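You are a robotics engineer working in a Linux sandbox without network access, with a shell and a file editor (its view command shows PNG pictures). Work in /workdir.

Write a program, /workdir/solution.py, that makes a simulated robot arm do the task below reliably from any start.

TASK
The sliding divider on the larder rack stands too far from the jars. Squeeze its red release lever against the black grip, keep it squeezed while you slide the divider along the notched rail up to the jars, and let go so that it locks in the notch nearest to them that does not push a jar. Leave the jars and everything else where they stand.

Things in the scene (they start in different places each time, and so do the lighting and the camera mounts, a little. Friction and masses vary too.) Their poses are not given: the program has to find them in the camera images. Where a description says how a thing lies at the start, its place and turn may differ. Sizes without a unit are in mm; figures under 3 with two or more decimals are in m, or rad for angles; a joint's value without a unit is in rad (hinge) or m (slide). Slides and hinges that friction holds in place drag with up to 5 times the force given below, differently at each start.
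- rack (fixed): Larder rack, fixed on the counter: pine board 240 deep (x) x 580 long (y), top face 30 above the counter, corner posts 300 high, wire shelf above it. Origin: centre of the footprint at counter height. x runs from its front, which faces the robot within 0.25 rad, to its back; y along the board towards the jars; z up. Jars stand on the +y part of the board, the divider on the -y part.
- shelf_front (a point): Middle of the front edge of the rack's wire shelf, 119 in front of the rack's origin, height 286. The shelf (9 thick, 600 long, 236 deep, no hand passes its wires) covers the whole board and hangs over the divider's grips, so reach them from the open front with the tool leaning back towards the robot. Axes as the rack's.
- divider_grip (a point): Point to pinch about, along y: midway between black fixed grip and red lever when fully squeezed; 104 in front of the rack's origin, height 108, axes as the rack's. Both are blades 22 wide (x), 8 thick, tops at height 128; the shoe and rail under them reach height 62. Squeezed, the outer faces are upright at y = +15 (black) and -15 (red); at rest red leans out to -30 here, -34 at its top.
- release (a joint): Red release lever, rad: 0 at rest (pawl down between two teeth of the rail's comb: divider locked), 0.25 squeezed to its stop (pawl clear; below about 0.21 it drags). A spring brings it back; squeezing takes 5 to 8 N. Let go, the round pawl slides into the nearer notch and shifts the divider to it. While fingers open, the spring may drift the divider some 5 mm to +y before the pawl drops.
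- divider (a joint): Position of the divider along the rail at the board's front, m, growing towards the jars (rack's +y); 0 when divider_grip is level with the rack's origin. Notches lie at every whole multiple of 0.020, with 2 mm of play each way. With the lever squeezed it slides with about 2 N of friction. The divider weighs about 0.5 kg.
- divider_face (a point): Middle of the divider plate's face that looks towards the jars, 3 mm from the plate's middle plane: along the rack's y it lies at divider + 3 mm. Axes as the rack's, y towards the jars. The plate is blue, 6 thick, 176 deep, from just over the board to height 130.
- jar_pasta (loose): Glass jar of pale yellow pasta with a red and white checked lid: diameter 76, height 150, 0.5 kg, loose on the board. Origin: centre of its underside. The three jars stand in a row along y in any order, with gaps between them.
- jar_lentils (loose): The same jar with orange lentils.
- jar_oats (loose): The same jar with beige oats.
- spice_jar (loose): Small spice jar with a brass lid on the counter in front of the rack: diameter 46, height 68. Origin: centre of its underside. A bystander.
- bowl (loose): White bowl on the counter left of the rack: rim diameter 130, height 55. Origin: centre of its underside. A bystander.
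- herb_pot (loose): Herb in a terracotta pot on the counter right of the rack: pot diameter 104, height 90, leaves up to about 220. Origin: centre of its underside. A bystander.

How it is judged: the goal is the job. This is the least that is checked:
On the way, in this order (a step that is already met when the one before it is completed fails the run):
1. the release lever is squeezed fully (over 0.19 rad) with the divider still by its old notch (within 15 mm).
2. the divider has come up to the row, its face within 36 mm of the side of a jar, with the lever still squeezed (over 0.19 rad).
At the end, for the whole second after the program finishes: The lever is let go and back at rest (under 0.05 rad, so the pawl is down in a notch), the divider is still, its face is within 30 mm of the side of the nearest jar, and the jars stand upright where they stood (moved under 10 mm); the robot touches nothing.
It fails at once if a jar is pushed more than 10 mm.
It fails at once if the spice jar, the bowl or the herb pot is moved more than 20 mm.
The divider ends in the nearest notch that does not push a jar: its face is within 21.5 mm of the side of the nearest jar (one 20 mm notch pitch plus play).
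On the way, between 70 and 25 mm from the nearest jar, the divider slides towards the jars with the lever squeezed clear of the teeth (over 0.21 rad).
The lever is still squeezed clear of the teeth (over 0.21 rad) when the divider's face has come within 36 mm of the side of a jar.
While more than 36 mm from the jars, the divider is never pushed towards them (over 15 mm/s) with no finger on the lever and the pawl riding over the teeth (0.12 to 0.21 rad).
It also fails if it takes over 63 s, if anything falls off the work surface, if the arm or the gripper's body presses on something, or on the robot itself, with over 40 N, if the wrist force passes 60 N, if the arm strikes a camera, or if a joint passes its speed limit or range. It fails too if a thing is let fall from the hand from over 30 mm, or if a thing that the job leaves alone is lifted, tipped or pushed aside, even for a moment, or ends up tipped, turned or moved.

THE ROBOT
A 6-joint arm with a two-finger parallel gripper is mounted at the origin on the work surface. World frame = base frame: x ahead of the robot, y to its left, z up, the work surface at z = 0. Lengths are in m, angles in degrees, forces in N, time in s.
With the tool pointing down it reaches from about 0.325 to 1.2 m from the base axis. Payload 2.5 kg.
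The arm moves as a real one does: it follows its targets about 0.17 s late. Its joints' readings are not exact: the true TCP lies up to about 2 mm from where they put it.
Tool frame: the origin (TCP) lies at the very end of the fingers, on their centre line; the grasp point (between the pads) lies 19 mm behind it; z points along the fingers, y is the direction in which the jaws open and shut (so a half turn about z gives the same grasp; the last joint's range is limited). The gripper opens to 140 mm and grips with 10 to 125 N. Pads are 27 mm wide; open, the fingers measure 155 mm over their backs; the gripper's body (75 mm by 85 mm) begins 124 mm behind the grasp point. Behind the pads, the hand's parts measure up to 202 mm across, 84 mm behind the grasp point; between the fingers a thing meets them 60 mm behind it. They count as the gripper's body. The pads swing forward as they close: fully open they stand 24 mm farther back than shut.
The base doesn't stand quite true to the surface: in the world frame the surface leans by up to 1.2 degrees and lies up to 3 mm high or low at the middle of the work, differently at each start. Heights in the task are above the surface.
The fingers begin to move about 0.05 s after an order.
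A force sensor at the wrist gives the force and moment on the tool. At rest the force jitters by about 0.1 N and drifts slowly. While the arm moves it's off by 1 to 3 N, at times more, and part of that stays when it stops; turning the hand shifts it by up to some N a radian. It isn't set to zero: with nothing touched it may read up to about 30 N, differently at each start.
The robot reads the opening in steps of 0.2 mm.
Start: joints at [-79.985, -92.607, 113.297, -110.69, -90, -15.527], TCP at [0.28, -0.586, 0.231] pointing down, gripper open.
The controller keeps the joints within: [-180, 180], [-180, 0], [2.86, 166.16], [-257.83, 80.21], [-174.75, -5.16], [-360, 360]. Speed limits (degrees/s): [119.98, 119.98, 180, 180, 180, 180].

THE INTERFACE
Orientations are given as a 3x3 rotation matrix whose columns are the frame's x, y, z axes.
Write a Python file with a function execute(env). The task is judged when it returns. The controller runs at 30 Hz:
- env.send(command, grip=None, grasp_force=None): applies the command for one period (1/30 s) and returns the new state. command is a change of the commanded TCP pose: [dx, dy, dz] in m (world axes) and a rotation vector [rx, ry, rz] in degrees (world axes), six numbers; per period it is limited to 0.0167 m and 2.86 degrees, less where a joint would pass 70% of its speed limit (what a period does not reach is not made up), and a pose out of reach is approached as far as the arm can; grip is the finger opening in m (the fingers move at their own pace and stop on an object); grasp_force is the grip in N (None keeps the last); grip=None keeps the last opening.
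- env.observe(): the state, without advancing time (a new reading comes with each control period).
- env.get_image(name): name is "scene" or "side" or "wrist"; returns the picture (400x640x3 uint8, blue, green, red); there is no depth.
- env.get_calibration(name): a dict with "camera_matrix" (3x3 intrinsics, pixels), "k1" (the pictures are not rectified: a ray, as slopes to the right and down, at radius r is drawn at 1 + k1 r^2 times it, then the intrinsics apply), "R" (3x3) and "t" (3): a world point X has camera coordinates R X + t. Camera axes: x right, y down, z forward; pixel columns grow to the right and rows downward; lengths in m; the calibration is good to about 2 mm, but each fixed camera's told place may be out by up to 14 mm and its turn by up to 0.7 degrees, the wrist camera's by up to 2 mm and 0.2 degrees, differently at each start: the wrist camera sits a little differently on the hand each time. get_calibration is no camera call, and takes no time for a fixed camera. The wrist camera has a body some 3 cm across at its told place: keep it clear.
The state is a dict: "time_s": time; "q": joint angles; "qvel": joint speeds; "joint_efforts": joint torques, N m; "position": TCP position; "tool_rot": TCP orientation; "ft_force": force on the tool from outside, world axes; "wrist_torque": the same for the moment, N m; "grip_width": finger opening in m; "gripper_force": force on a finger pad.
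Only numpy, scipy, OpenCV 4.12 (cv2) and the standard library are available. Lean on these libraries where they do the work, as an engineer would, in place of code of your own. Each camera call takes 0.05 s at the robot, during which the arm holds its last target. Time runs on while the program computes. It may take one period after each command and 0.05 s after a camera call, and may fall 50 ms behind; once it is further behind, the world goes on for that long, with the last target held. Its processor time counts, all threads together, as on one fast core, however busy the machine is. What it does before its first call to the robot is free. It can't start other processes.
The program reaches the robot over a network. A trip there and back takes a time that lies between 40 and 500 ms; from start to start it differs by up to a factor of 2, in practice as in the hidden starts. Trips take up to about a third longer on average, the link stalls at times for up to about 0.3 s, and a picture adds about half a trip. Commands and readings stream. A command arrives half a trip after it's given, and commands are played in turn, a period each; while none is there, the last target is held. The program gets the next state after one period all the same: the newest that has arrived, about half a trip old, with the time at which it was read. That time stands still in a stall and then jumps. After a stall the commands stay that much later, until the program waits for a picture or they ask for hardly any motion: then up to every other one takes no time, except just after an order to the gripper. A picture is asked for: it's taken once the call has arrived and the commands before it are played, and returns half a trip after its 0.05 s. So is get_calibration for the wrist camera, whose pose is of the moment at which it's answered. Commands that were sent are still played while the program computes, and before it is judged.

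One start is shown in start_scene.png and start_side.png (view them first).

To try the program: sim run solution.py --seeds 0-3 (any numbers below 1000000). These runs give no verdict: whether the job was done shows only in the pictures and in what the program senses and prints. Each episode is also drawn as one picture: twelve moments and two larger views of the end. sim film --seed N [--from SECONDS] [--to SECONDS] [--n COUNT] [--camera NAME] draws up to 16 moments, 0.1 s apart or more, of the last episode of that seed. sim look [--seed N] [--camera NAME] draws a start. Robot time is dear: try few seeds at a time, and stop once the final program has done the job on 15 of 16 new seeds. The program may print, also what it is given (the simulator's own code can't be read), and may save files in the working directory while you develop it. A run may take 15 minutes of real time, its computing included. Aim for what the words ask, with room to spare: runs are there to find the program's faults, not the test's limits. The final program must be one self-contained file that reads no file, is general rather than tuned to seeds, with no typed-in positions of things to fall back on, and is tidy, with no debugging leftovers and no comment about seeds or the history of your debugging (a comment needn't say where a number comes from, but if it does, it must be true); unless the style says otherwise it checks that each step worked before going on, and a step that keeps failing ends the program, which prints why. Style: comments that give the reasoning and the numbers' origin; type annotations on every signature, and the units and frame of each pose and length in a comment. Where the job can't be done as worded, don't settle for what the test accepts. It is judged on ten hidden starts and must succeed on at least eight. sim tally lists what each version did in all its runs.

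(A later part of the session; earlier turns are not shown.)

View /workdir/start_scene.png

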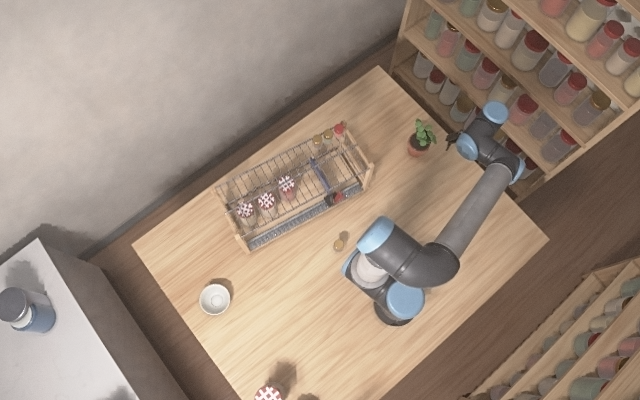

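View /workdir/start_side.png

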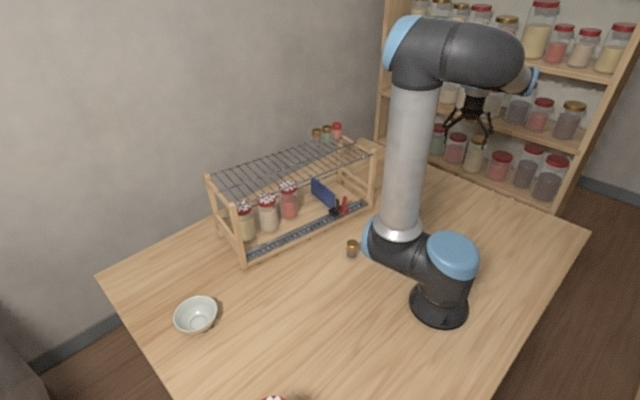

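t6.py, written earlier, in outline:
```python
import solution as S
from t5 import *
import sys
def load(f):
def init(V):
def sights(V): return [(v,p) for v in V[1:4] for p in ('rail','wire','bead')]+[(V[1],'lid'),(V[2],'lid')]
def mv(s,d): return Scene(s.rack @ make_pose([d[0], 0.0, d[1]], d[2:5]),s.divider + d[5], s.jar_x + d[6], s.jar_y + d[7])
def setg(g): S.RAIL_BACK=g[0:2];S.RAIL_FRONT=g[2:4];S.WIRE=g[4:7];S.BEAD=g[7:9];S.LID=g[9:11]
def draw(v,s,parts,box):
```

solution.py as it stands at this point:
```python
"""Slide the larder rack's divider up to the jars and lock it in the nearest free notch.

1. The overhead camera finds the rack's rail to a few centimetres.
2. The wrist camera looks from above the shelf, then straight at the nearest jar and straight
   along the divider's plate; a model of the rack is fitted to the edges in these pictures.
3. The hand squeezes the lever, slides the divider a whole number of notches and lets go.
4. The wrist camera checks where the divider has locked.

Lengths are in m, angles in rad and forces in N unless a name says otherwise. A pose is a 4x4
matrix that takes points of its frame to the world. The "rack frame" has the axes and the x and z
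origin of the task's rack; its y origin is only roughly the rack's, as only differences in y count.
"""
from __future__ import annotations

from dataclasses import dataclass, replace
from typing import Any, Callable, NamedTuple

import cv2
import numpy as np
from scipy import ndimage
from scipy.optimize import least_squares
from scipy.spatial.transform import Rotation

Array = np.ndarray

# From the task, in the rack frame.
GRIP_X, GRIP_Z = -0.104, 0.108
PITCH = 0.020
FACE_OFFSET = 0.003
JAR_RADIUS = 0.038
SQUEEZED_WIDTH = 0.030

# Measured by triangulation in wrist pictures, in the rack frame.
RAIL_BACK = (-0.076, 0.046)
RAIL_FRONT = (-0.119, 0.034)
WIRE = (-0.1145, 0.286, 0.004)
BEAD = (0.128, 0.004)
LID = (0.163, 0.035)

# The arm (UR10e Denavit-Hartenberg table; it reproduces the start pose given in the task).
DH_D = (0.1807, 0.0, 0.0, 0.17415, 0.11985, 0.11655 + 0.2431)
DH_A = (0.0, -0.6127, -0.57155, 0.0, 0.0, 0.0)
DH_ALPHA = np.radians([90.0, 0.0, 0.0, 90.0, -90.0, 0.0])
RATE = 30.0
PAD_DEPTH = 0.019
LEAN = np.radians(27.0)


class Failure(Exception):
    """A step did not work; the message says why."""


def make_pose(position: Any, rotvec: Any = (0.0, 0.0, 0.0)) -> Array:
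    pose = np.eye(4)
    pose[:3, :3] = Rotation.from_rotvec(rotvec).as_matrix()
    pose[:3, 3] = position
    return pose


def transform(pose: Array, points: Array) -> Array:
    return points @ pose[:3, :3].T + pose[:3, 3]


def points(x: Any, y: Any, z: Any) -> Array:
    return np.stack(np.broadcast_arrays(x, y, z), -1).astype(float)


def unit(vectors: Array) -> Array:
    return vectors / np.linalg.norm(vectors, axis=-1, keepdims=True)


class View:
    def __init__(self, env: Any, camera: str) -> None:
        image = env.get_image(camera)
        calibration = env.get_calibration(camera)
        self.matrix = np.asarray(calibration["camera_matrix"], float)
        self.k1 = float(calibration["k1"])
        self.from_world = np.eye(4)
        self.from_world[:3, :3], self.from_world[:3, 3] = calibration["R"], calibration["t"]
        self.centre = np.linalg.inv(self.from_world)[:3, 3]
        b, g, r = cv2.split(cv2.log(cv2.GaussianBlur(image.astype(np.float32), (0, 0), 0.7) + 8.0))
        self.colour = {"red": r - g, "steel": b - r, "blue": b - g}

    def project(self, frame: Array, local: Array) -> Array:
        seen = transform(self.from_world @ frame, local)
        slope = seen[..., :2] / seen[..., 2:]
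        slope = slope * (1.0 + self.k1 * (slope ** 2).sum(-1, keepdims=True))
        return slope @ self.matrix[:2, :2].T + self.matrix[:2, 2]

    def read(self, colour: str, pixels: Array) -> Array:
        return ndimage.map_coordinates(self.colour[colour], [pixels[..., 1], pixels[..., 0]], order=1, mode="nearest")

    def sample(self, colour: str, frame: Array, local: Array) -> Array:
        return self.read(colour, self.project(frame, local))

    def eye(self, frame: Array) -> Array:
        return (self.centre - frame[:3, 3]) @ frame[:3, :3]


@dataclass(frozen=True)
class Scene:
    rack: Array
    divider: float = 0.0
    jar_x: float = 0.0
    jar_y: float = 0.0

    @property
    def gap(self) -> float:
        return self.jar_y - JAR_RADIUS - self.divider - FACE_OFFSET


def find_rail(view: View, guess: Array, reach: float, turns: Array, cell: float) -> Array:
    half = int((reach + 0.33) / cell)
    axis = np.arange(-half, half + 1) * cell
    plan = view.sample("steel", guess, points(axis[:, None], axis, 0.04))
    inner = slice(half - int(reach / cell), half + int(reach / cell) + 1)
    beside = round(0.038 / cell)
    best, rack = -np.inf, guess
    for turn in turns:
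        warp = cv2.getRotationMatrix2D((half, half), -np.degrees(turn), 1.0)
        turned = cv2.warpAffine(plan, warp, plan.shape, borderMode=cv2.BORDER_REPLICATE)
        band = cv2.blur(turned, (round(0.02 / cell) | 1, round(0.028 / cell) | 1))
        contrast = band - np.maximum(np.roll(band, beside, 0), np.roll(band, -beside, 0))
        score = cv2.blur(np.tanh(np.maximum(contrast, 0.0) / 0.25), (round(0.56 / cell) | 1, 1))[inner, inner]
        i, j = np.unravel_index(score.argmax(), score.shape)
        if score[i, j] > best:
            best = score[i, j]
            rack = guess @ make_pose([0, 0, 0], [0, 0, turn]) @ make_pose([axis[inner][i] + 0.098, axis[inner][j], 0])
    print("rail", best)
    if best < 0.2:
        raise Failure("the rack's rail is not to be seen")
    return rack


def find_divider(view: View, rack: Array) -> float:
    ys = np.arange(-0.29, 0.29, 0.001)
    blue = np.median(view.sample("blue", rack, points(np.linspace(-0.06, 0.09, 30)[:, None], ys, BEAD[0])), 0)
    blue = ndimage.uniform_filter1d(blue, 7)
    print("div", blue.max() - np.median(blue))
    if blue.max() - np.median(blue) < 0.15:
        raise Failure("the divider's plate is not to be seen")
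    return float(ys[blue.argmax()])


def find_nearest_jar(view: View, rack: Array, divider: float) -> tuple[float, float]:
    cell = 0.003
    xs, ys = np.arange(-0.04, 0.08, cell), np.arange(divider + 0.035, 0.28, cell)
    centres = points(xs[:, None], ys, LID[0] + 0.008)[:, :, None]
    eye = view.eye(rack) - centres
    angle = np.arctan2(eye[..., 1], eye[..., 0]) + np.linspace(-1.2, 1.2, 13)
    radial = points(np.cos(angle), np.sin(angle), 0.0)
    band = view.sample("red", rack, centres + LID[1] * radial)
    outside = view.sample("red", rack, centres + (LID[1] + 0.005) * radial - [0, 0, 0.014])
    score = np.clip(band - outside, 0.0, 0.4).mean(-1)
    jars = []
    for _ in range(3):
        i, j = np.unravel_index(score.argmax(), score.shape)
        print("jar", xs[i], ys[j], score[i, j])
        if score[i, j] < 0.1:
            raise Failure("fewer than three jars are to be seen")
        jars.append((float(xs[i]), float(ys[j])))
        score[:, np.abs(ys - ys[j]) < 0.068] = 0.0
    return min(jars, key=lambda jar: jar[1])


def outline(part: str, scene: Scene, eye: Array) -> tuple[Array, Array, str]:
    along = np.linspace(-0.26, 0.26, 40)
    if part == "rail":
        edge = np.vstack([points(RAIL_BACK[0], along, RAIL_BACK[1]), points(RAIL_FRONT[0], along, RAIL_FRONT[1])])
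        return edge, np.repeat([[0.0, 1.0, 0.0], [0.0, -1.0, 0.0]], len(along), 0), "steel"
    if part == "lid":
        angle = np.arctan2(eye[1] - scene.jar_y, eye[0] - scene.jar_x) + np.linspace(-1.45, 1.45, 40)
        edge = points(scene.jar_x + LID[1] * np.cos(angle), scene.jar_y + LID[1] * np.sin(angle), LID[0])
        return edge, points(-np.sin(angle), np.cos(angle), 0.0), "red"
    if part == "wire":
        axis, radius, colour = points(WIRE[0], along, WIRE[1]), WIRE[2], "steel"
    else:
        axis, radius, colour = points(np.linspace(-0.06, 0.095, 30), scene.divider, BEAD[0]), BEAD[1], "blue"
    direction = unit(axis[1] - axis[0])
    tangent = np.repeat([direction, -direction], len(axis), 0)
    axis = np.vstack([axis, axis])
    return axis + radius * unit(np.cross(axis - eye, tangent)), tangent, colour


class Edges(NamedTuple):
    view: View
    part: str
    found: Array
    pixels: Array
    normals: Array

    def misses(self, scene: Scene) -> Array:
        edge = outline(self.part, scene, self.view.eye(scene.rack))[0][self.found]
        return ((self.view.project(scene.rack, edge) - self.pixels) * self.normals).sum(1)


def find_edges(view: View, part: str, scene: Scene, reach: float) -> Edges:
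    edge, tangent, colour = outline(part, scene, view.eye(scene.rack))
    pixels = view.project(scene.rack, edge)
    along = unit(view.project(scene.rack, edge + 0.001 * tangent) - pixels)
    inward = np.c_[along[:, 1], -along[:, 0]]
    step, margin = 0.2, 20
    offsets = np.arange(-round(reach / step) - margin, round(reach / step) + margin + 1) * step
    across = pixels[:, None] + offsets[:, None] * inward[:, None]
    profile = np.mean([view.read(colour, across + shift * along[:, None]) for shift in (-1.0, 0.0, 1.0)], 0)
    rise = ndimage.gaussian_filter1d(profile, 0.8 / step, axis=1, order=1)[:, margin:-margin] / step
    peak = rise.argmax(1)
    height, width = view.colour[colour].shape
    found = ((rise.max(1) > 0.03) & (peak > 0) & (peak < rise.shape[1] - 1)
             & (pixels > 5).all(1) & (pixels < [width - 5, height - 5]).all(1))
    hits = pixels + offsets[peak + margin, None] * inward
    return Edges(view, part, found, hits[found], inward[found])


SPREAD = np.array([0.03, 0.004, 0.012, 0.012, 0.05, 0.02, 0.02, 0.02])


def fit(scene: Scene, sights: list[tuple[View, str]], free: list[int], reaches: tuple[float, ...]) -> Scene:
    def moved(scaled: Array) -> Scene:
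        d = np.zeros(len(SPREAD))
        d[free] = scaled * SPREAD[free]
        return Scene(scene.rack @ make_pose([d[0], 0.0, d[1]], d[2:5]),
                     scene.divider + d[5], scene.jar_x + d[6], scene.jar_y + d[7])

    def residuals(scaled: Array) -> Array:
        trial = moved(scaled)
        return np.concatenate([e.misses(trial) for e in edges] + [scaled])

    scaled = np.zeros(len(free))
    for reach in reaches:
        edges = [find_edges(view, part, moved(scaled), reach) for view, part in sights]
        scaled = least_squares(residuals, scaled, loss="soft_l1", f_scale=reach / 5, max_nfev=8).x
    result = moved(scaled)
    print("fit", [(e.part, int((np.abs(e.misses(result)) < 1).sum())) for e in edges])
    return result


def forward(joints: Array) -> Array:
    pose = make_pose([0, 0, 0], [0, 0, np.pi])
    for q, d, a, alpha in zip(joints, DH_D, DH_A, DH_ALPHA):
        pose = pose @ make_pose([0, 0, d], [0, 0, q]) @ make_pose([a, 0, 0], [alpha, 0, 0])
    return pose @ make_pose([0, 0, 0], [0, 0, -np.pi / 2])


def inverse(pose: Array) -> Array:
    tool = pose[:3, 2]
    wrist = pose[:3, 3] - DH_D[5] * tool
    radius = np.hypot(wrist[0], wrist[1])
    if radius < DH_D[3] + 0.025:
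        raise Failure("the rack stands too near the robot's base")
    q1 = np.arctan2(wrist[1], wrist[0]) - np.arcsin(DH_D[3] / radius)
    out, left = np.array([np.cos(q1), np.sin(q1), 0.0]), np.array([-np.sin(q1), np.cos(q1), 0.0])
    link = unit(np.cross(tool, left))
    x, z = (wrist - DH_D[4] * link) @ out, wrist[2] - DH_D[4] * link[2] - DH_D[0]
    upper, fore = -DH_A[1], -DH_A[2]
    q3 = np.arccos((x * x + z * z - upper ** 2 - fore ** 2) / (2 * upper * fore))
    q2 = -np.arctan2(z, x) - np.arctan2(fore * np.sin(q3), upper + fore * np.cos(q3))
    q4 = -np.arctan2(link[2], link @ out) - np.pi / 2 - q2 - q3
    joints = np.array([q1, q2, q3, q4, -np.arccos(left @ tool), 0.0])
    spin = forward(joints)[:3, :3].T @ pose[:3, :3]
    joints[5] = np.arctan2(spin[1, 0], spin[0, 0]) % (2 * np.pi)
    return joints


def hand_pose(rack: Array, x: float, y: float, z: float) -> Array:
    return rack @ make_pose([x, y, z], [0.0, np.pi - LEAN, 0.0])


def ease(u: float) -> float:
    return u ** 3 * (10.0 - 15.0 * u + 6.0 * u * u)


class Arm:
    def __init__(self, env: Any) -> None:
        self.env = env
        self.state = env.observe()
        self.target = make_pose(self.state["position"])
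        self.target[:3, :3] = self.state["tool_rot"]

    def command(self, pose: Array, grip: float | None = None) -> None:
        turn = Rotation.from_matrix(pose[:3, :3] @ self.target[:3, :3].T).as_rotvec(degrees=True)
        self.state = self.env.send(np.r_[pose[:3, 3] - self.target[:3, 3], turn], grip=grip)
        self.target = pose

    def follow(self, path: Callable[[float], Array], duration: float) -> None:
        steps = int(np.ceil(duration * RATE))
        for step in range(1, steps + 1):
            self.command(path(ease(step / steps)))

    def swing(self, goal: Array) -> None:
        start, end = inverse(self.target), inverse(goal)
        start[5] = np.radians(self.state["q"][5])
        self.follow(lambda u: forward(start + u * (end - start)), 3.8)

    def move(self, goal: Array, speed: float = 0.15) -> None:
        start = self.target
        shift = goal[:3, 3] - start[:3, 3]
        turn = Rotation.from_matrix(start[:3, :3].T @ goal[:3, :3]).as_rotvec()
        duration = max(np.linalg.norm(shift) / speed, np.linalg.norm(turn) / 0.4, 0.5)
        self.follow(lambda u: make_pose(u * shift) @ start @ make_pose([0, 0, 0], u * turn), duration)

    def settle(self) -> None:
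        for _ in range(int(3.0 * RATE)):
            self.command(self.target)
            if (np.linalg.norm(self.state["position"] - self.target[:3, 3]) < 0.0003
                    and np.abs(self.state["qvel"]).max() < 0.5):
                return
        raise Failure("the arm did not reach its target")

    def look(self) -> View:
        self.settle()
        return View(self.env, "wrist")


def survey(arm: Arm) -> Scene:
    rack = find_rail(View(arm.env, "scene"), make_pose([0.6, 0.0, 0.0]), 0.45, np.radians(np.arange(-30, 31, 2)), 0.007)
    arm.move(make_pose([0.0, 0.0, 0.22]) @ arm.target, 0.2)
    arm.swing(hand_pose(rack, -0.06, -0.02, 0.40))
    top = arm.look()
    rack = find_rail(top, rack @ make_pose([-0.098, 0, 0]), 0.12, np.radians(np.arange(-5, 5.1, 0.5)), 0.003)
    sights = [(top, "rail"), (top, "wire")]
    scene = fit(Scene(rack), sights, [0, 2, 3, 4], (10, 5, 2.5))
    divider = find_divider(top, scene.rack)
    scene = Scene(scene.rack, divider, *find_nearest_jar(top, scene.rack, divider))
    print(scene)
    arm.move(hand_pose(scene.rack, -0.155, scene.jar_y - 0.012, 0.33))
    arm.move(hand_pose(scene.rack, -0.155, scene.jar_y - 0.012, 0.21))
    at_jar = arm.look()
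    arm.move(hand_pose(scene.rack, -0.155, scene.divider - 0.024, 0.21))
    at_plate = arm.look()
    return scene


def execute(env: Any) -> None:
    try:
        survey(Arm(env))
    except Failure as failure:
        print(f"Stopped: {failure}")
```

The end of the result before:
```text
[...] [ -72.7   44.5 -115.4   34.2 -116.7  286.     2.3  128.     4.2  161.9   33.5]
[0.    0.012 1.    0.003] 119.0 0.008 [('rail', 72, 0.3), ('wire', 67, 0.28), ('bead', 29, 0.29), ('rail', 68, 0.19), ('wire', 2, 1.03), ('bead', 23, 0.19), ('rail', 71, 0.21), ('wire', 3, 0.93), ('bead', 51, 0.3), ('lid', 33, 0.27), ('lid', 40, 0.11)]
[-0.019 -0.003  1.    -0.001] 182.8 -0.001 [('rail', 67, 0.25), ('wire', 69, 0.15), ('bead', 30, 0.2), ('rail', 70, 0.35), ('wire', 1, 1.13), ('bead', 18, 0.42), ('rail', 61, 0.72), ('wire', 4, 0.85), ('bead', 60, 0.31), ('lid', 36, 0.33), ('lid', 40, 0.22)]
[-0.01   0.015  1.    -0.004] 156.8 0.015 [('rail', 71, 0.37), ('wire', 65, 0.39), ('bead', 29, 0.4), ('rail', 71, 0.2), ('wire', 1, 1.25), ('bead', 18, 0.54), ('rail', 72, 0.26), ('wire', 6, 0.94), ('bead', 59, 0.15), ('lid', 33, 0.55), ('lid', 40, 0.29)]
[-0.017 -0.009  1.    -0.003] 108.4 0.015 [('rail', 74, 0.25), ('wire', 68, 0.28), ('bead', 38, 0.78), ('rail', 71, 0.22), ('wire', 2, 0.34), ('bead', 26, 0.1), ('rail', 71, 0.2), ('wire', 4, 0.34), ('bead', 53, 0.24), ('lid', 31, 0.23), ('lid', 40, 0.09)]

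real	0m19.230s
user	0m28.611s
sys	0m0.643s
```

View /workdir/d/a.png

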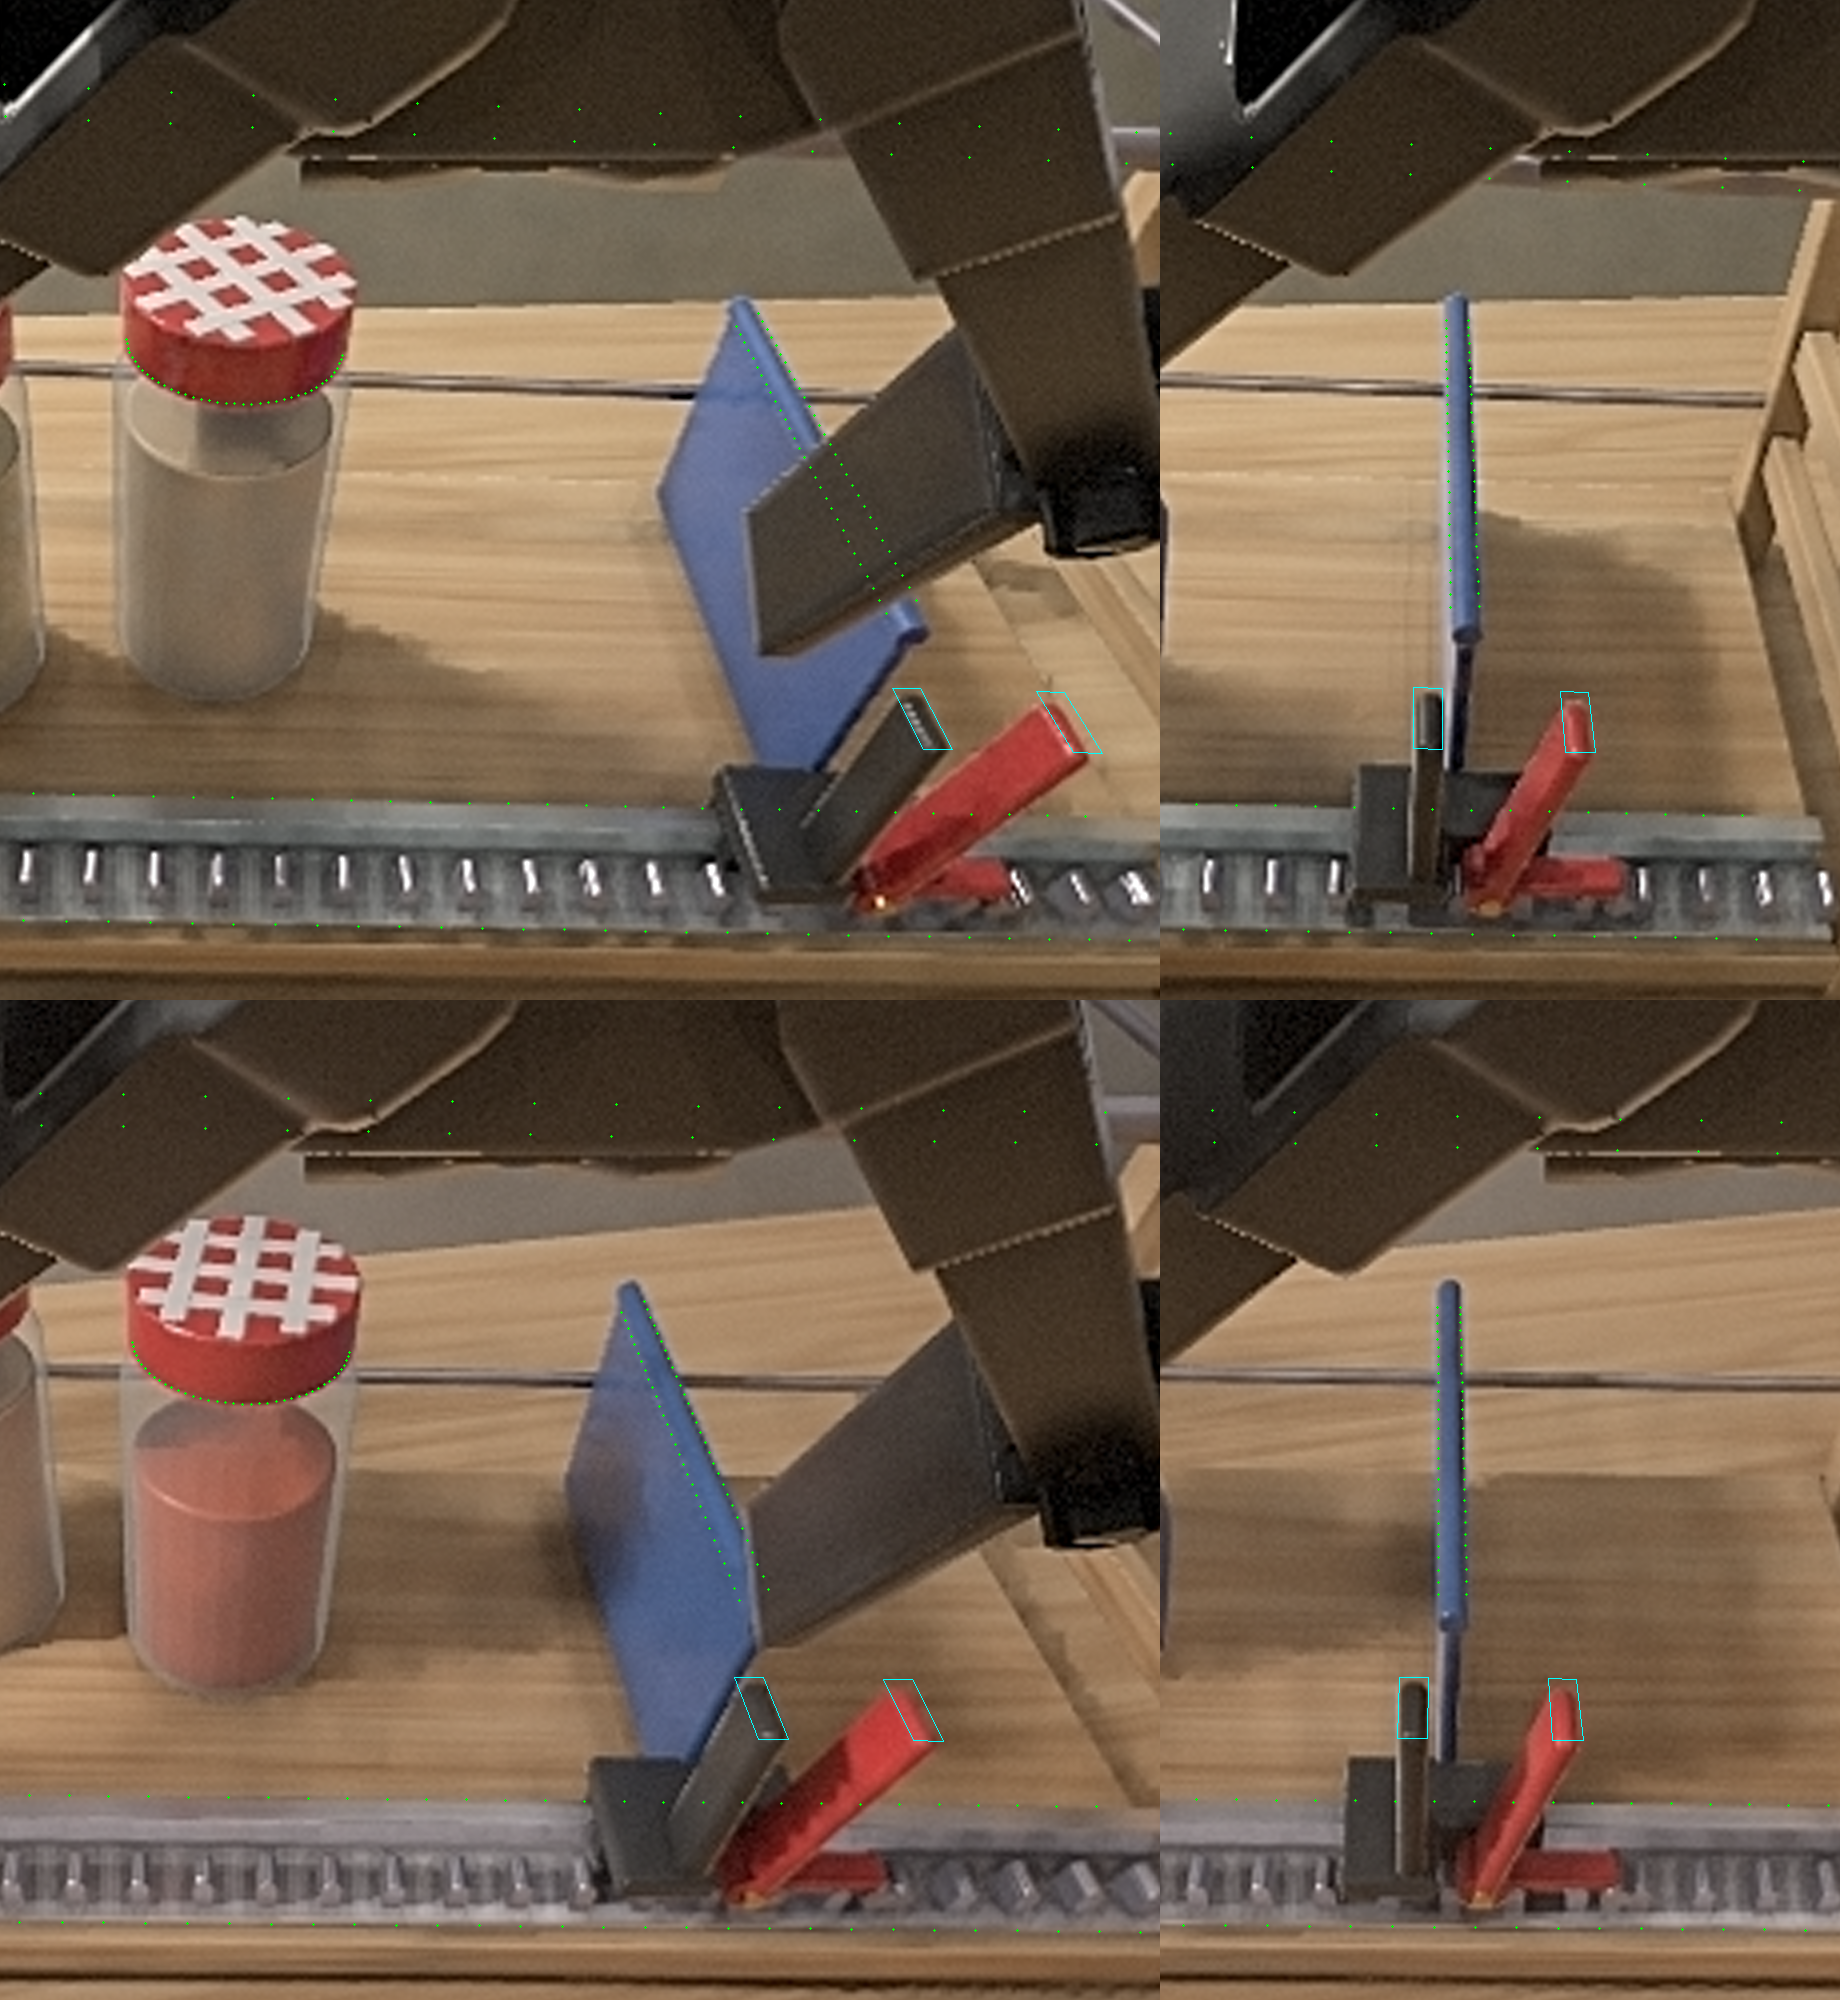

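```bash
cd /workdir; python3 - <<'E'
s=open('solution.py').read()
s=s.replace("(-0.076, 0.046)","(-0.0725, 0.0455)").replace("(-0.119, 0.034)","(-0.1152, 0.0352)").replace("(-0.1145, 0.286, 0.004)","(-0.1160, 0.2870, 0.0023)").replace("(0.128, 0.004)","(0.129, 0.0042)").replace("(0.163, 0.035)","(0.163, 0.0335)").replace("+ 0.098","+ 0.094").replace("[-0.098","[-0.094")
open('solution.py','w').write(s)
E
cat > t7.py <<'E'
from t6 import *
def sights(V): return [(v,p) for v in V[1:4] for p in ('rail','bead')]+[(V[1],'wire'),(V[1],'lid'),(V[2],'lid')]
I=[]
for f in sorted(glob.glob('d/r/*')):
    V=load(f);s=fit(init(V),sights(V),list(range(8)),(5,2.5));g0=s.gap
    s=fit(s,[(V[3],'bead')],[5],(2,));s=fit(s,[(V[2],'lid')],[6,7],(2,))
    print(f,s.rack[2],round(g0*1e3,2),round(s.gap*1e3,2))
    for v in V[2:4]:
        v.colour['g']=np.log(cv2.GaussianBlur(v.image.astype(np.float32).mean(2),(0,0),.5)+8);e=v.eye(s.rack)
        ys=np.arange(-.15,.25,.0005)+e[1];xs=np.arange(-.125,-.07,.0005)
        im=v.sample('g',s.rack,points(xs[::-1,None],ys,.042));I.append(cv2.resize((np.exp(im)).clip(0,255).astype(np.uint8),None,fx=2,fy=1.5))
        o=[]
        for a,b in((.04,.12),(.04,.2),(.1,.2)):
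            ys=e[1]+np.arange(a,b,.0005);p=v.sample('g',s.rack,points(np.arange(-.104,-.094,.001)[:,None],ys,.042)).mean(0)
            p=(p-p.mean())*np.hanning(len(p))
            for h in (1,2):
                c=(p*np.exp(2j*h*np.pi*(ys-s.divider)/.02)).mean();o.append('%6.2f(%.3f)'%(np.angle(c)/2/np.pi*20/h,abs(c)))
        print('   ',*o)
cv2.imwrite('d/a.png',np.vstack(I))
E
python3 t7.py
```

View /workdir/d/a.png

```text
d/r/1799216740766.pkl [0.002 0.014 1.    0.002] 119.09 119.33
     -9.24(0.019)  -1.73(0.032)  -9.00(0.026)  -0.48(0.034)  -8.66(0.031)   0.48(0.039)
     -8.01(0.016)  -1.47(0.034)  -7.01(0.019)  -0.46(0.030)  -7.03(0.018)   0.40(0.029)
d/r/1799216740774.pkl [-0.017  0.     1.    -0.001] 183.08 183.08
      9.41(0.043)  -3.79(0.039)   9.43(0.038)  -3.09(0.034)   9.22(0.033)  -2.27(0.029)
      9.40(0.016)  -4.74(0.038)   8.22(0.020)  -3.85(0.032)   7.70(0.025)  -2.98(0.031)
d/r/1799216743456.pkl [-0.007  0.018  1.    -0.005] 157.09 157.27
      5.85(0.052)   1.01(0.044)   7.86(0.087)   2.61(0.037)   8.41(0.103)   3.48(0.042)
      5.44(0.044)   0.43(0.045)   6.38(0.058)   1.20(0.037)   7.22(0.078)   2.08(0.032)
d/r/1799216747004.pkl [-0.015 -0.01   1.    -0.004] 108.32 108.24
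      2.20(0.023)   0.82(0.037)   3.03(0.030)   1.79(0.033)   3.64(0.032)   2.59(0.032)
      2.61(0.016)   0.52(0.036)   3.45(0.020)   1.48(0.028)   3.85(0.021)   2.48(0.026)
```

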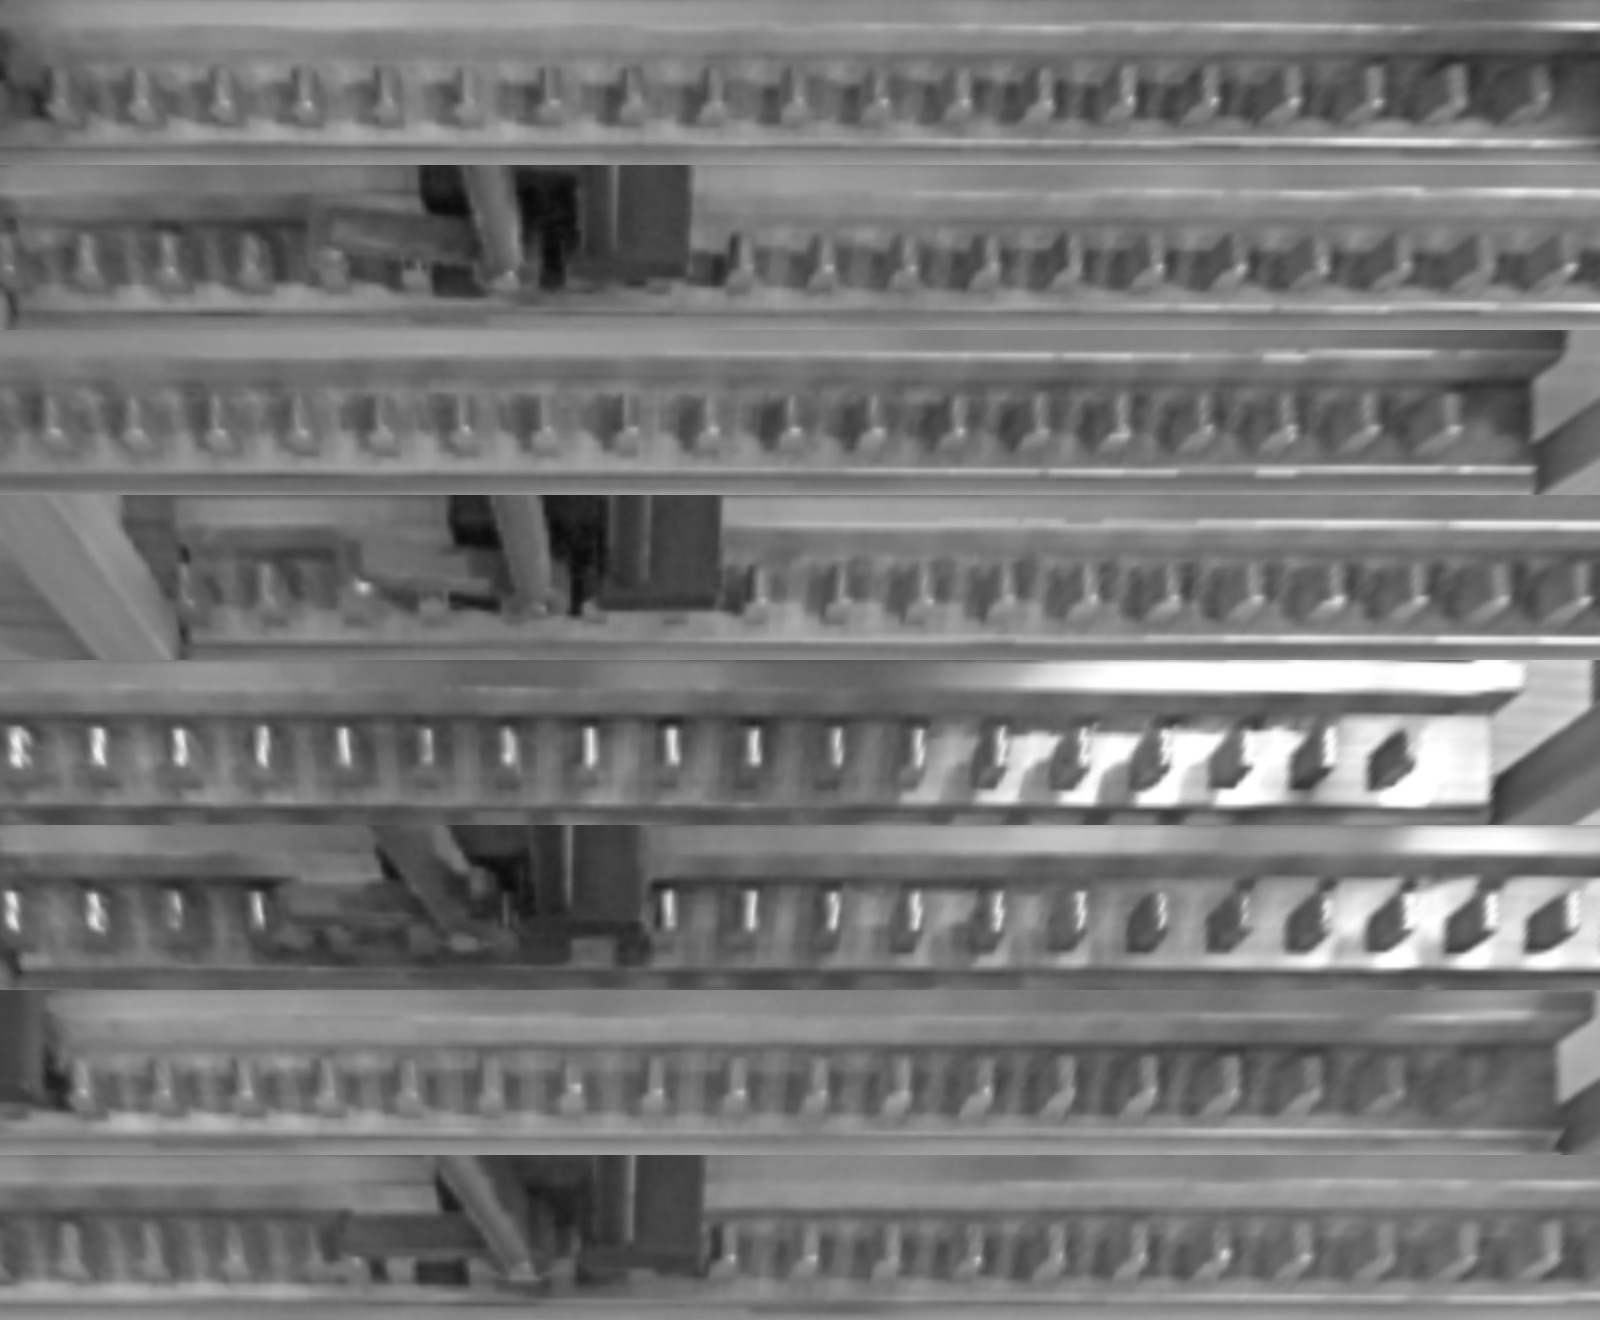

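```bash
cd /workdir; cat > t8.py <<'E'
from t6 import *
def sights(V): return [(v,p) for v in V[1:4] for p in ('rail','bead')]+[(V[1],'wire'),(V[1],'lid'),(V[2],'lid')]
I=[]
L=[]
for f in sorted(glob.glob('d/r/*')):
    V=load(f);s=fit(init(V),sights(V),list(range(8)),(5,2.5));s=fit(s,[(V[3],'bead')],[5],(2,));L.append((V[3],s))
o=pickle.load(open('d/s1.pkl','rb'));V=[mk(*o[i][:2]) for i in (0,2,3,6)];s=fit(init(V),sights(V),list(range(8)),(5,2.5));s=fit(s,[(V[3],'bead')],[5],(2,));L.append((V[3],s))
for v,s in L:
    print(v.eye(s.rack)-[0,s.divider,0])
    ys=np.arange(-.11,.11,.000125)+s.divider;xs=np.arange(-.118,-.08,.000125)
    p=v.project(s.rack,points(xs[::-1,None],ys,.048)).astype(np.float32);im=cv2.remap(v.image,p,None,cv2.INTER_CUBIC);im=cv2.convertScaleAbs(im,alpha=1.6)
    for k in range(-5,6): cv2.line(im,(880+k*160,0),(880+k*160,40),(0,255,0))
    I.append(im)
cv2.imwrite('d/a.png',np.vstack(I))
E
python3 t8.py
```

View /workdir/d/a.png

```text
[-0.32   0.012  0.376]
[-0.323  0.005  0.374]
[-0.324  0.022  0.385]
[-0.323  0.008  0.379]
[-0.305  0.008  0.329]
```

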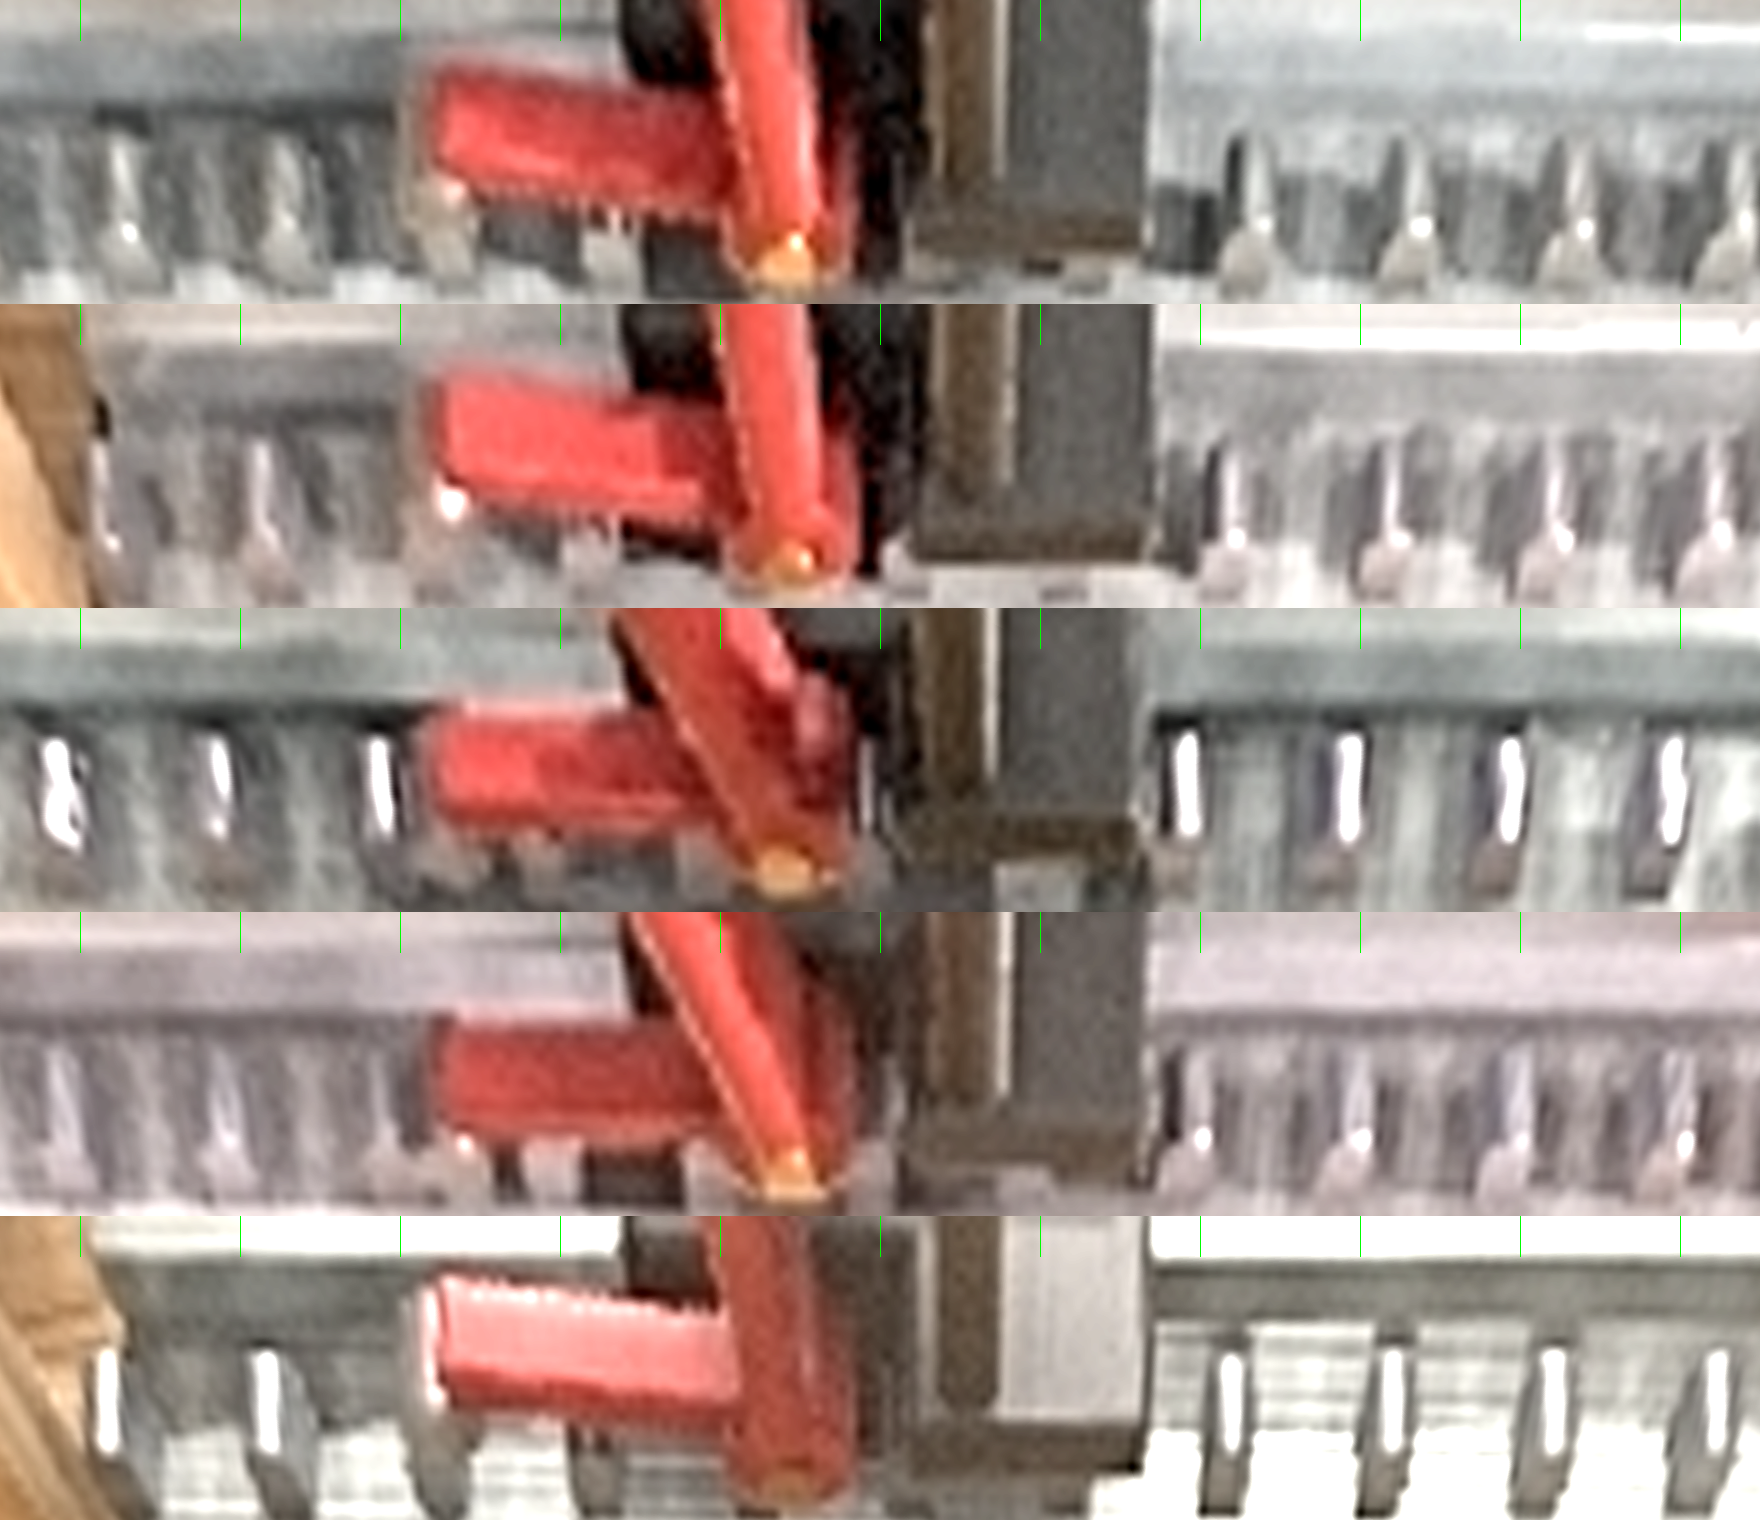

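```bash
cd /workdir; cat > t9.py <<'E'
from t6 import *
def sights(V): return [(v,p) for v in V[1:4] for p in ('rail','bead')]+[(V[1],'wire'),(V[1],'lid'),(V[2],'lid')]
L=[]
for f in sorted(glob.glob('d/r/*')):
    V=load(f);s=fit(init(V),sights(V),list(range(8)),(5,2.5));s=fit(s,[(V[3],'bead')],[5],(2,));L.append((V[2],s))
o=pickle.load(open('d/s1.pkl','rb'));V=[mk(*o[i][:2]) for i in (0,2,3,6)];s=fit(init(V),sights(V),list(range(8)),(5,2.5));s=fit(s,[(V[3],'bead')],[5],(2,));L.append((V[2],s));L.append((mk(*o[4][:2]),s))
I=[]
for v,s in L:
    e=v.eye(s.rack);k0=round((e[1]-s.divider)/.02)
    xs=np.arange(-.122,-.085,.000125);ys=np.arange(-.02,.02,.000125)
    f=v.image.astype(np.float32);g=np.log(f.mean(2)+8);gx=cv2.Sobel(g,-1,1,0)
    def fold(a): return np.mean([cv2.remap(a,v.project(s.rack,points(xs[::-1,None],ys+s.divider+.02*k,.044)).astype(np.float32),None,cv2.INTER_CUBIC) for k in range(k0-4,k0+5)],0)
    def n(a): a=a-a.mean(1,keepdims=True);return cv2.cvtColor((128+a/abs(a).max()*127).astype(np.uint8),cv2.COLOR_GRAY2BGR)
    row=[(fold(f)*1.5).clip(0,255).astype(np.uint8),n(fold(v.colour['steel'])),n(fold(abs(gx))),n(fold(g))]
    for r in row: r[:20,160]=(0,255,0)
    I.append(np.hstack(row))
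cv2.imwrite('d/a.png',np.vstack(I))
E
python3 t9.py
```

View /workdir/d/a.png

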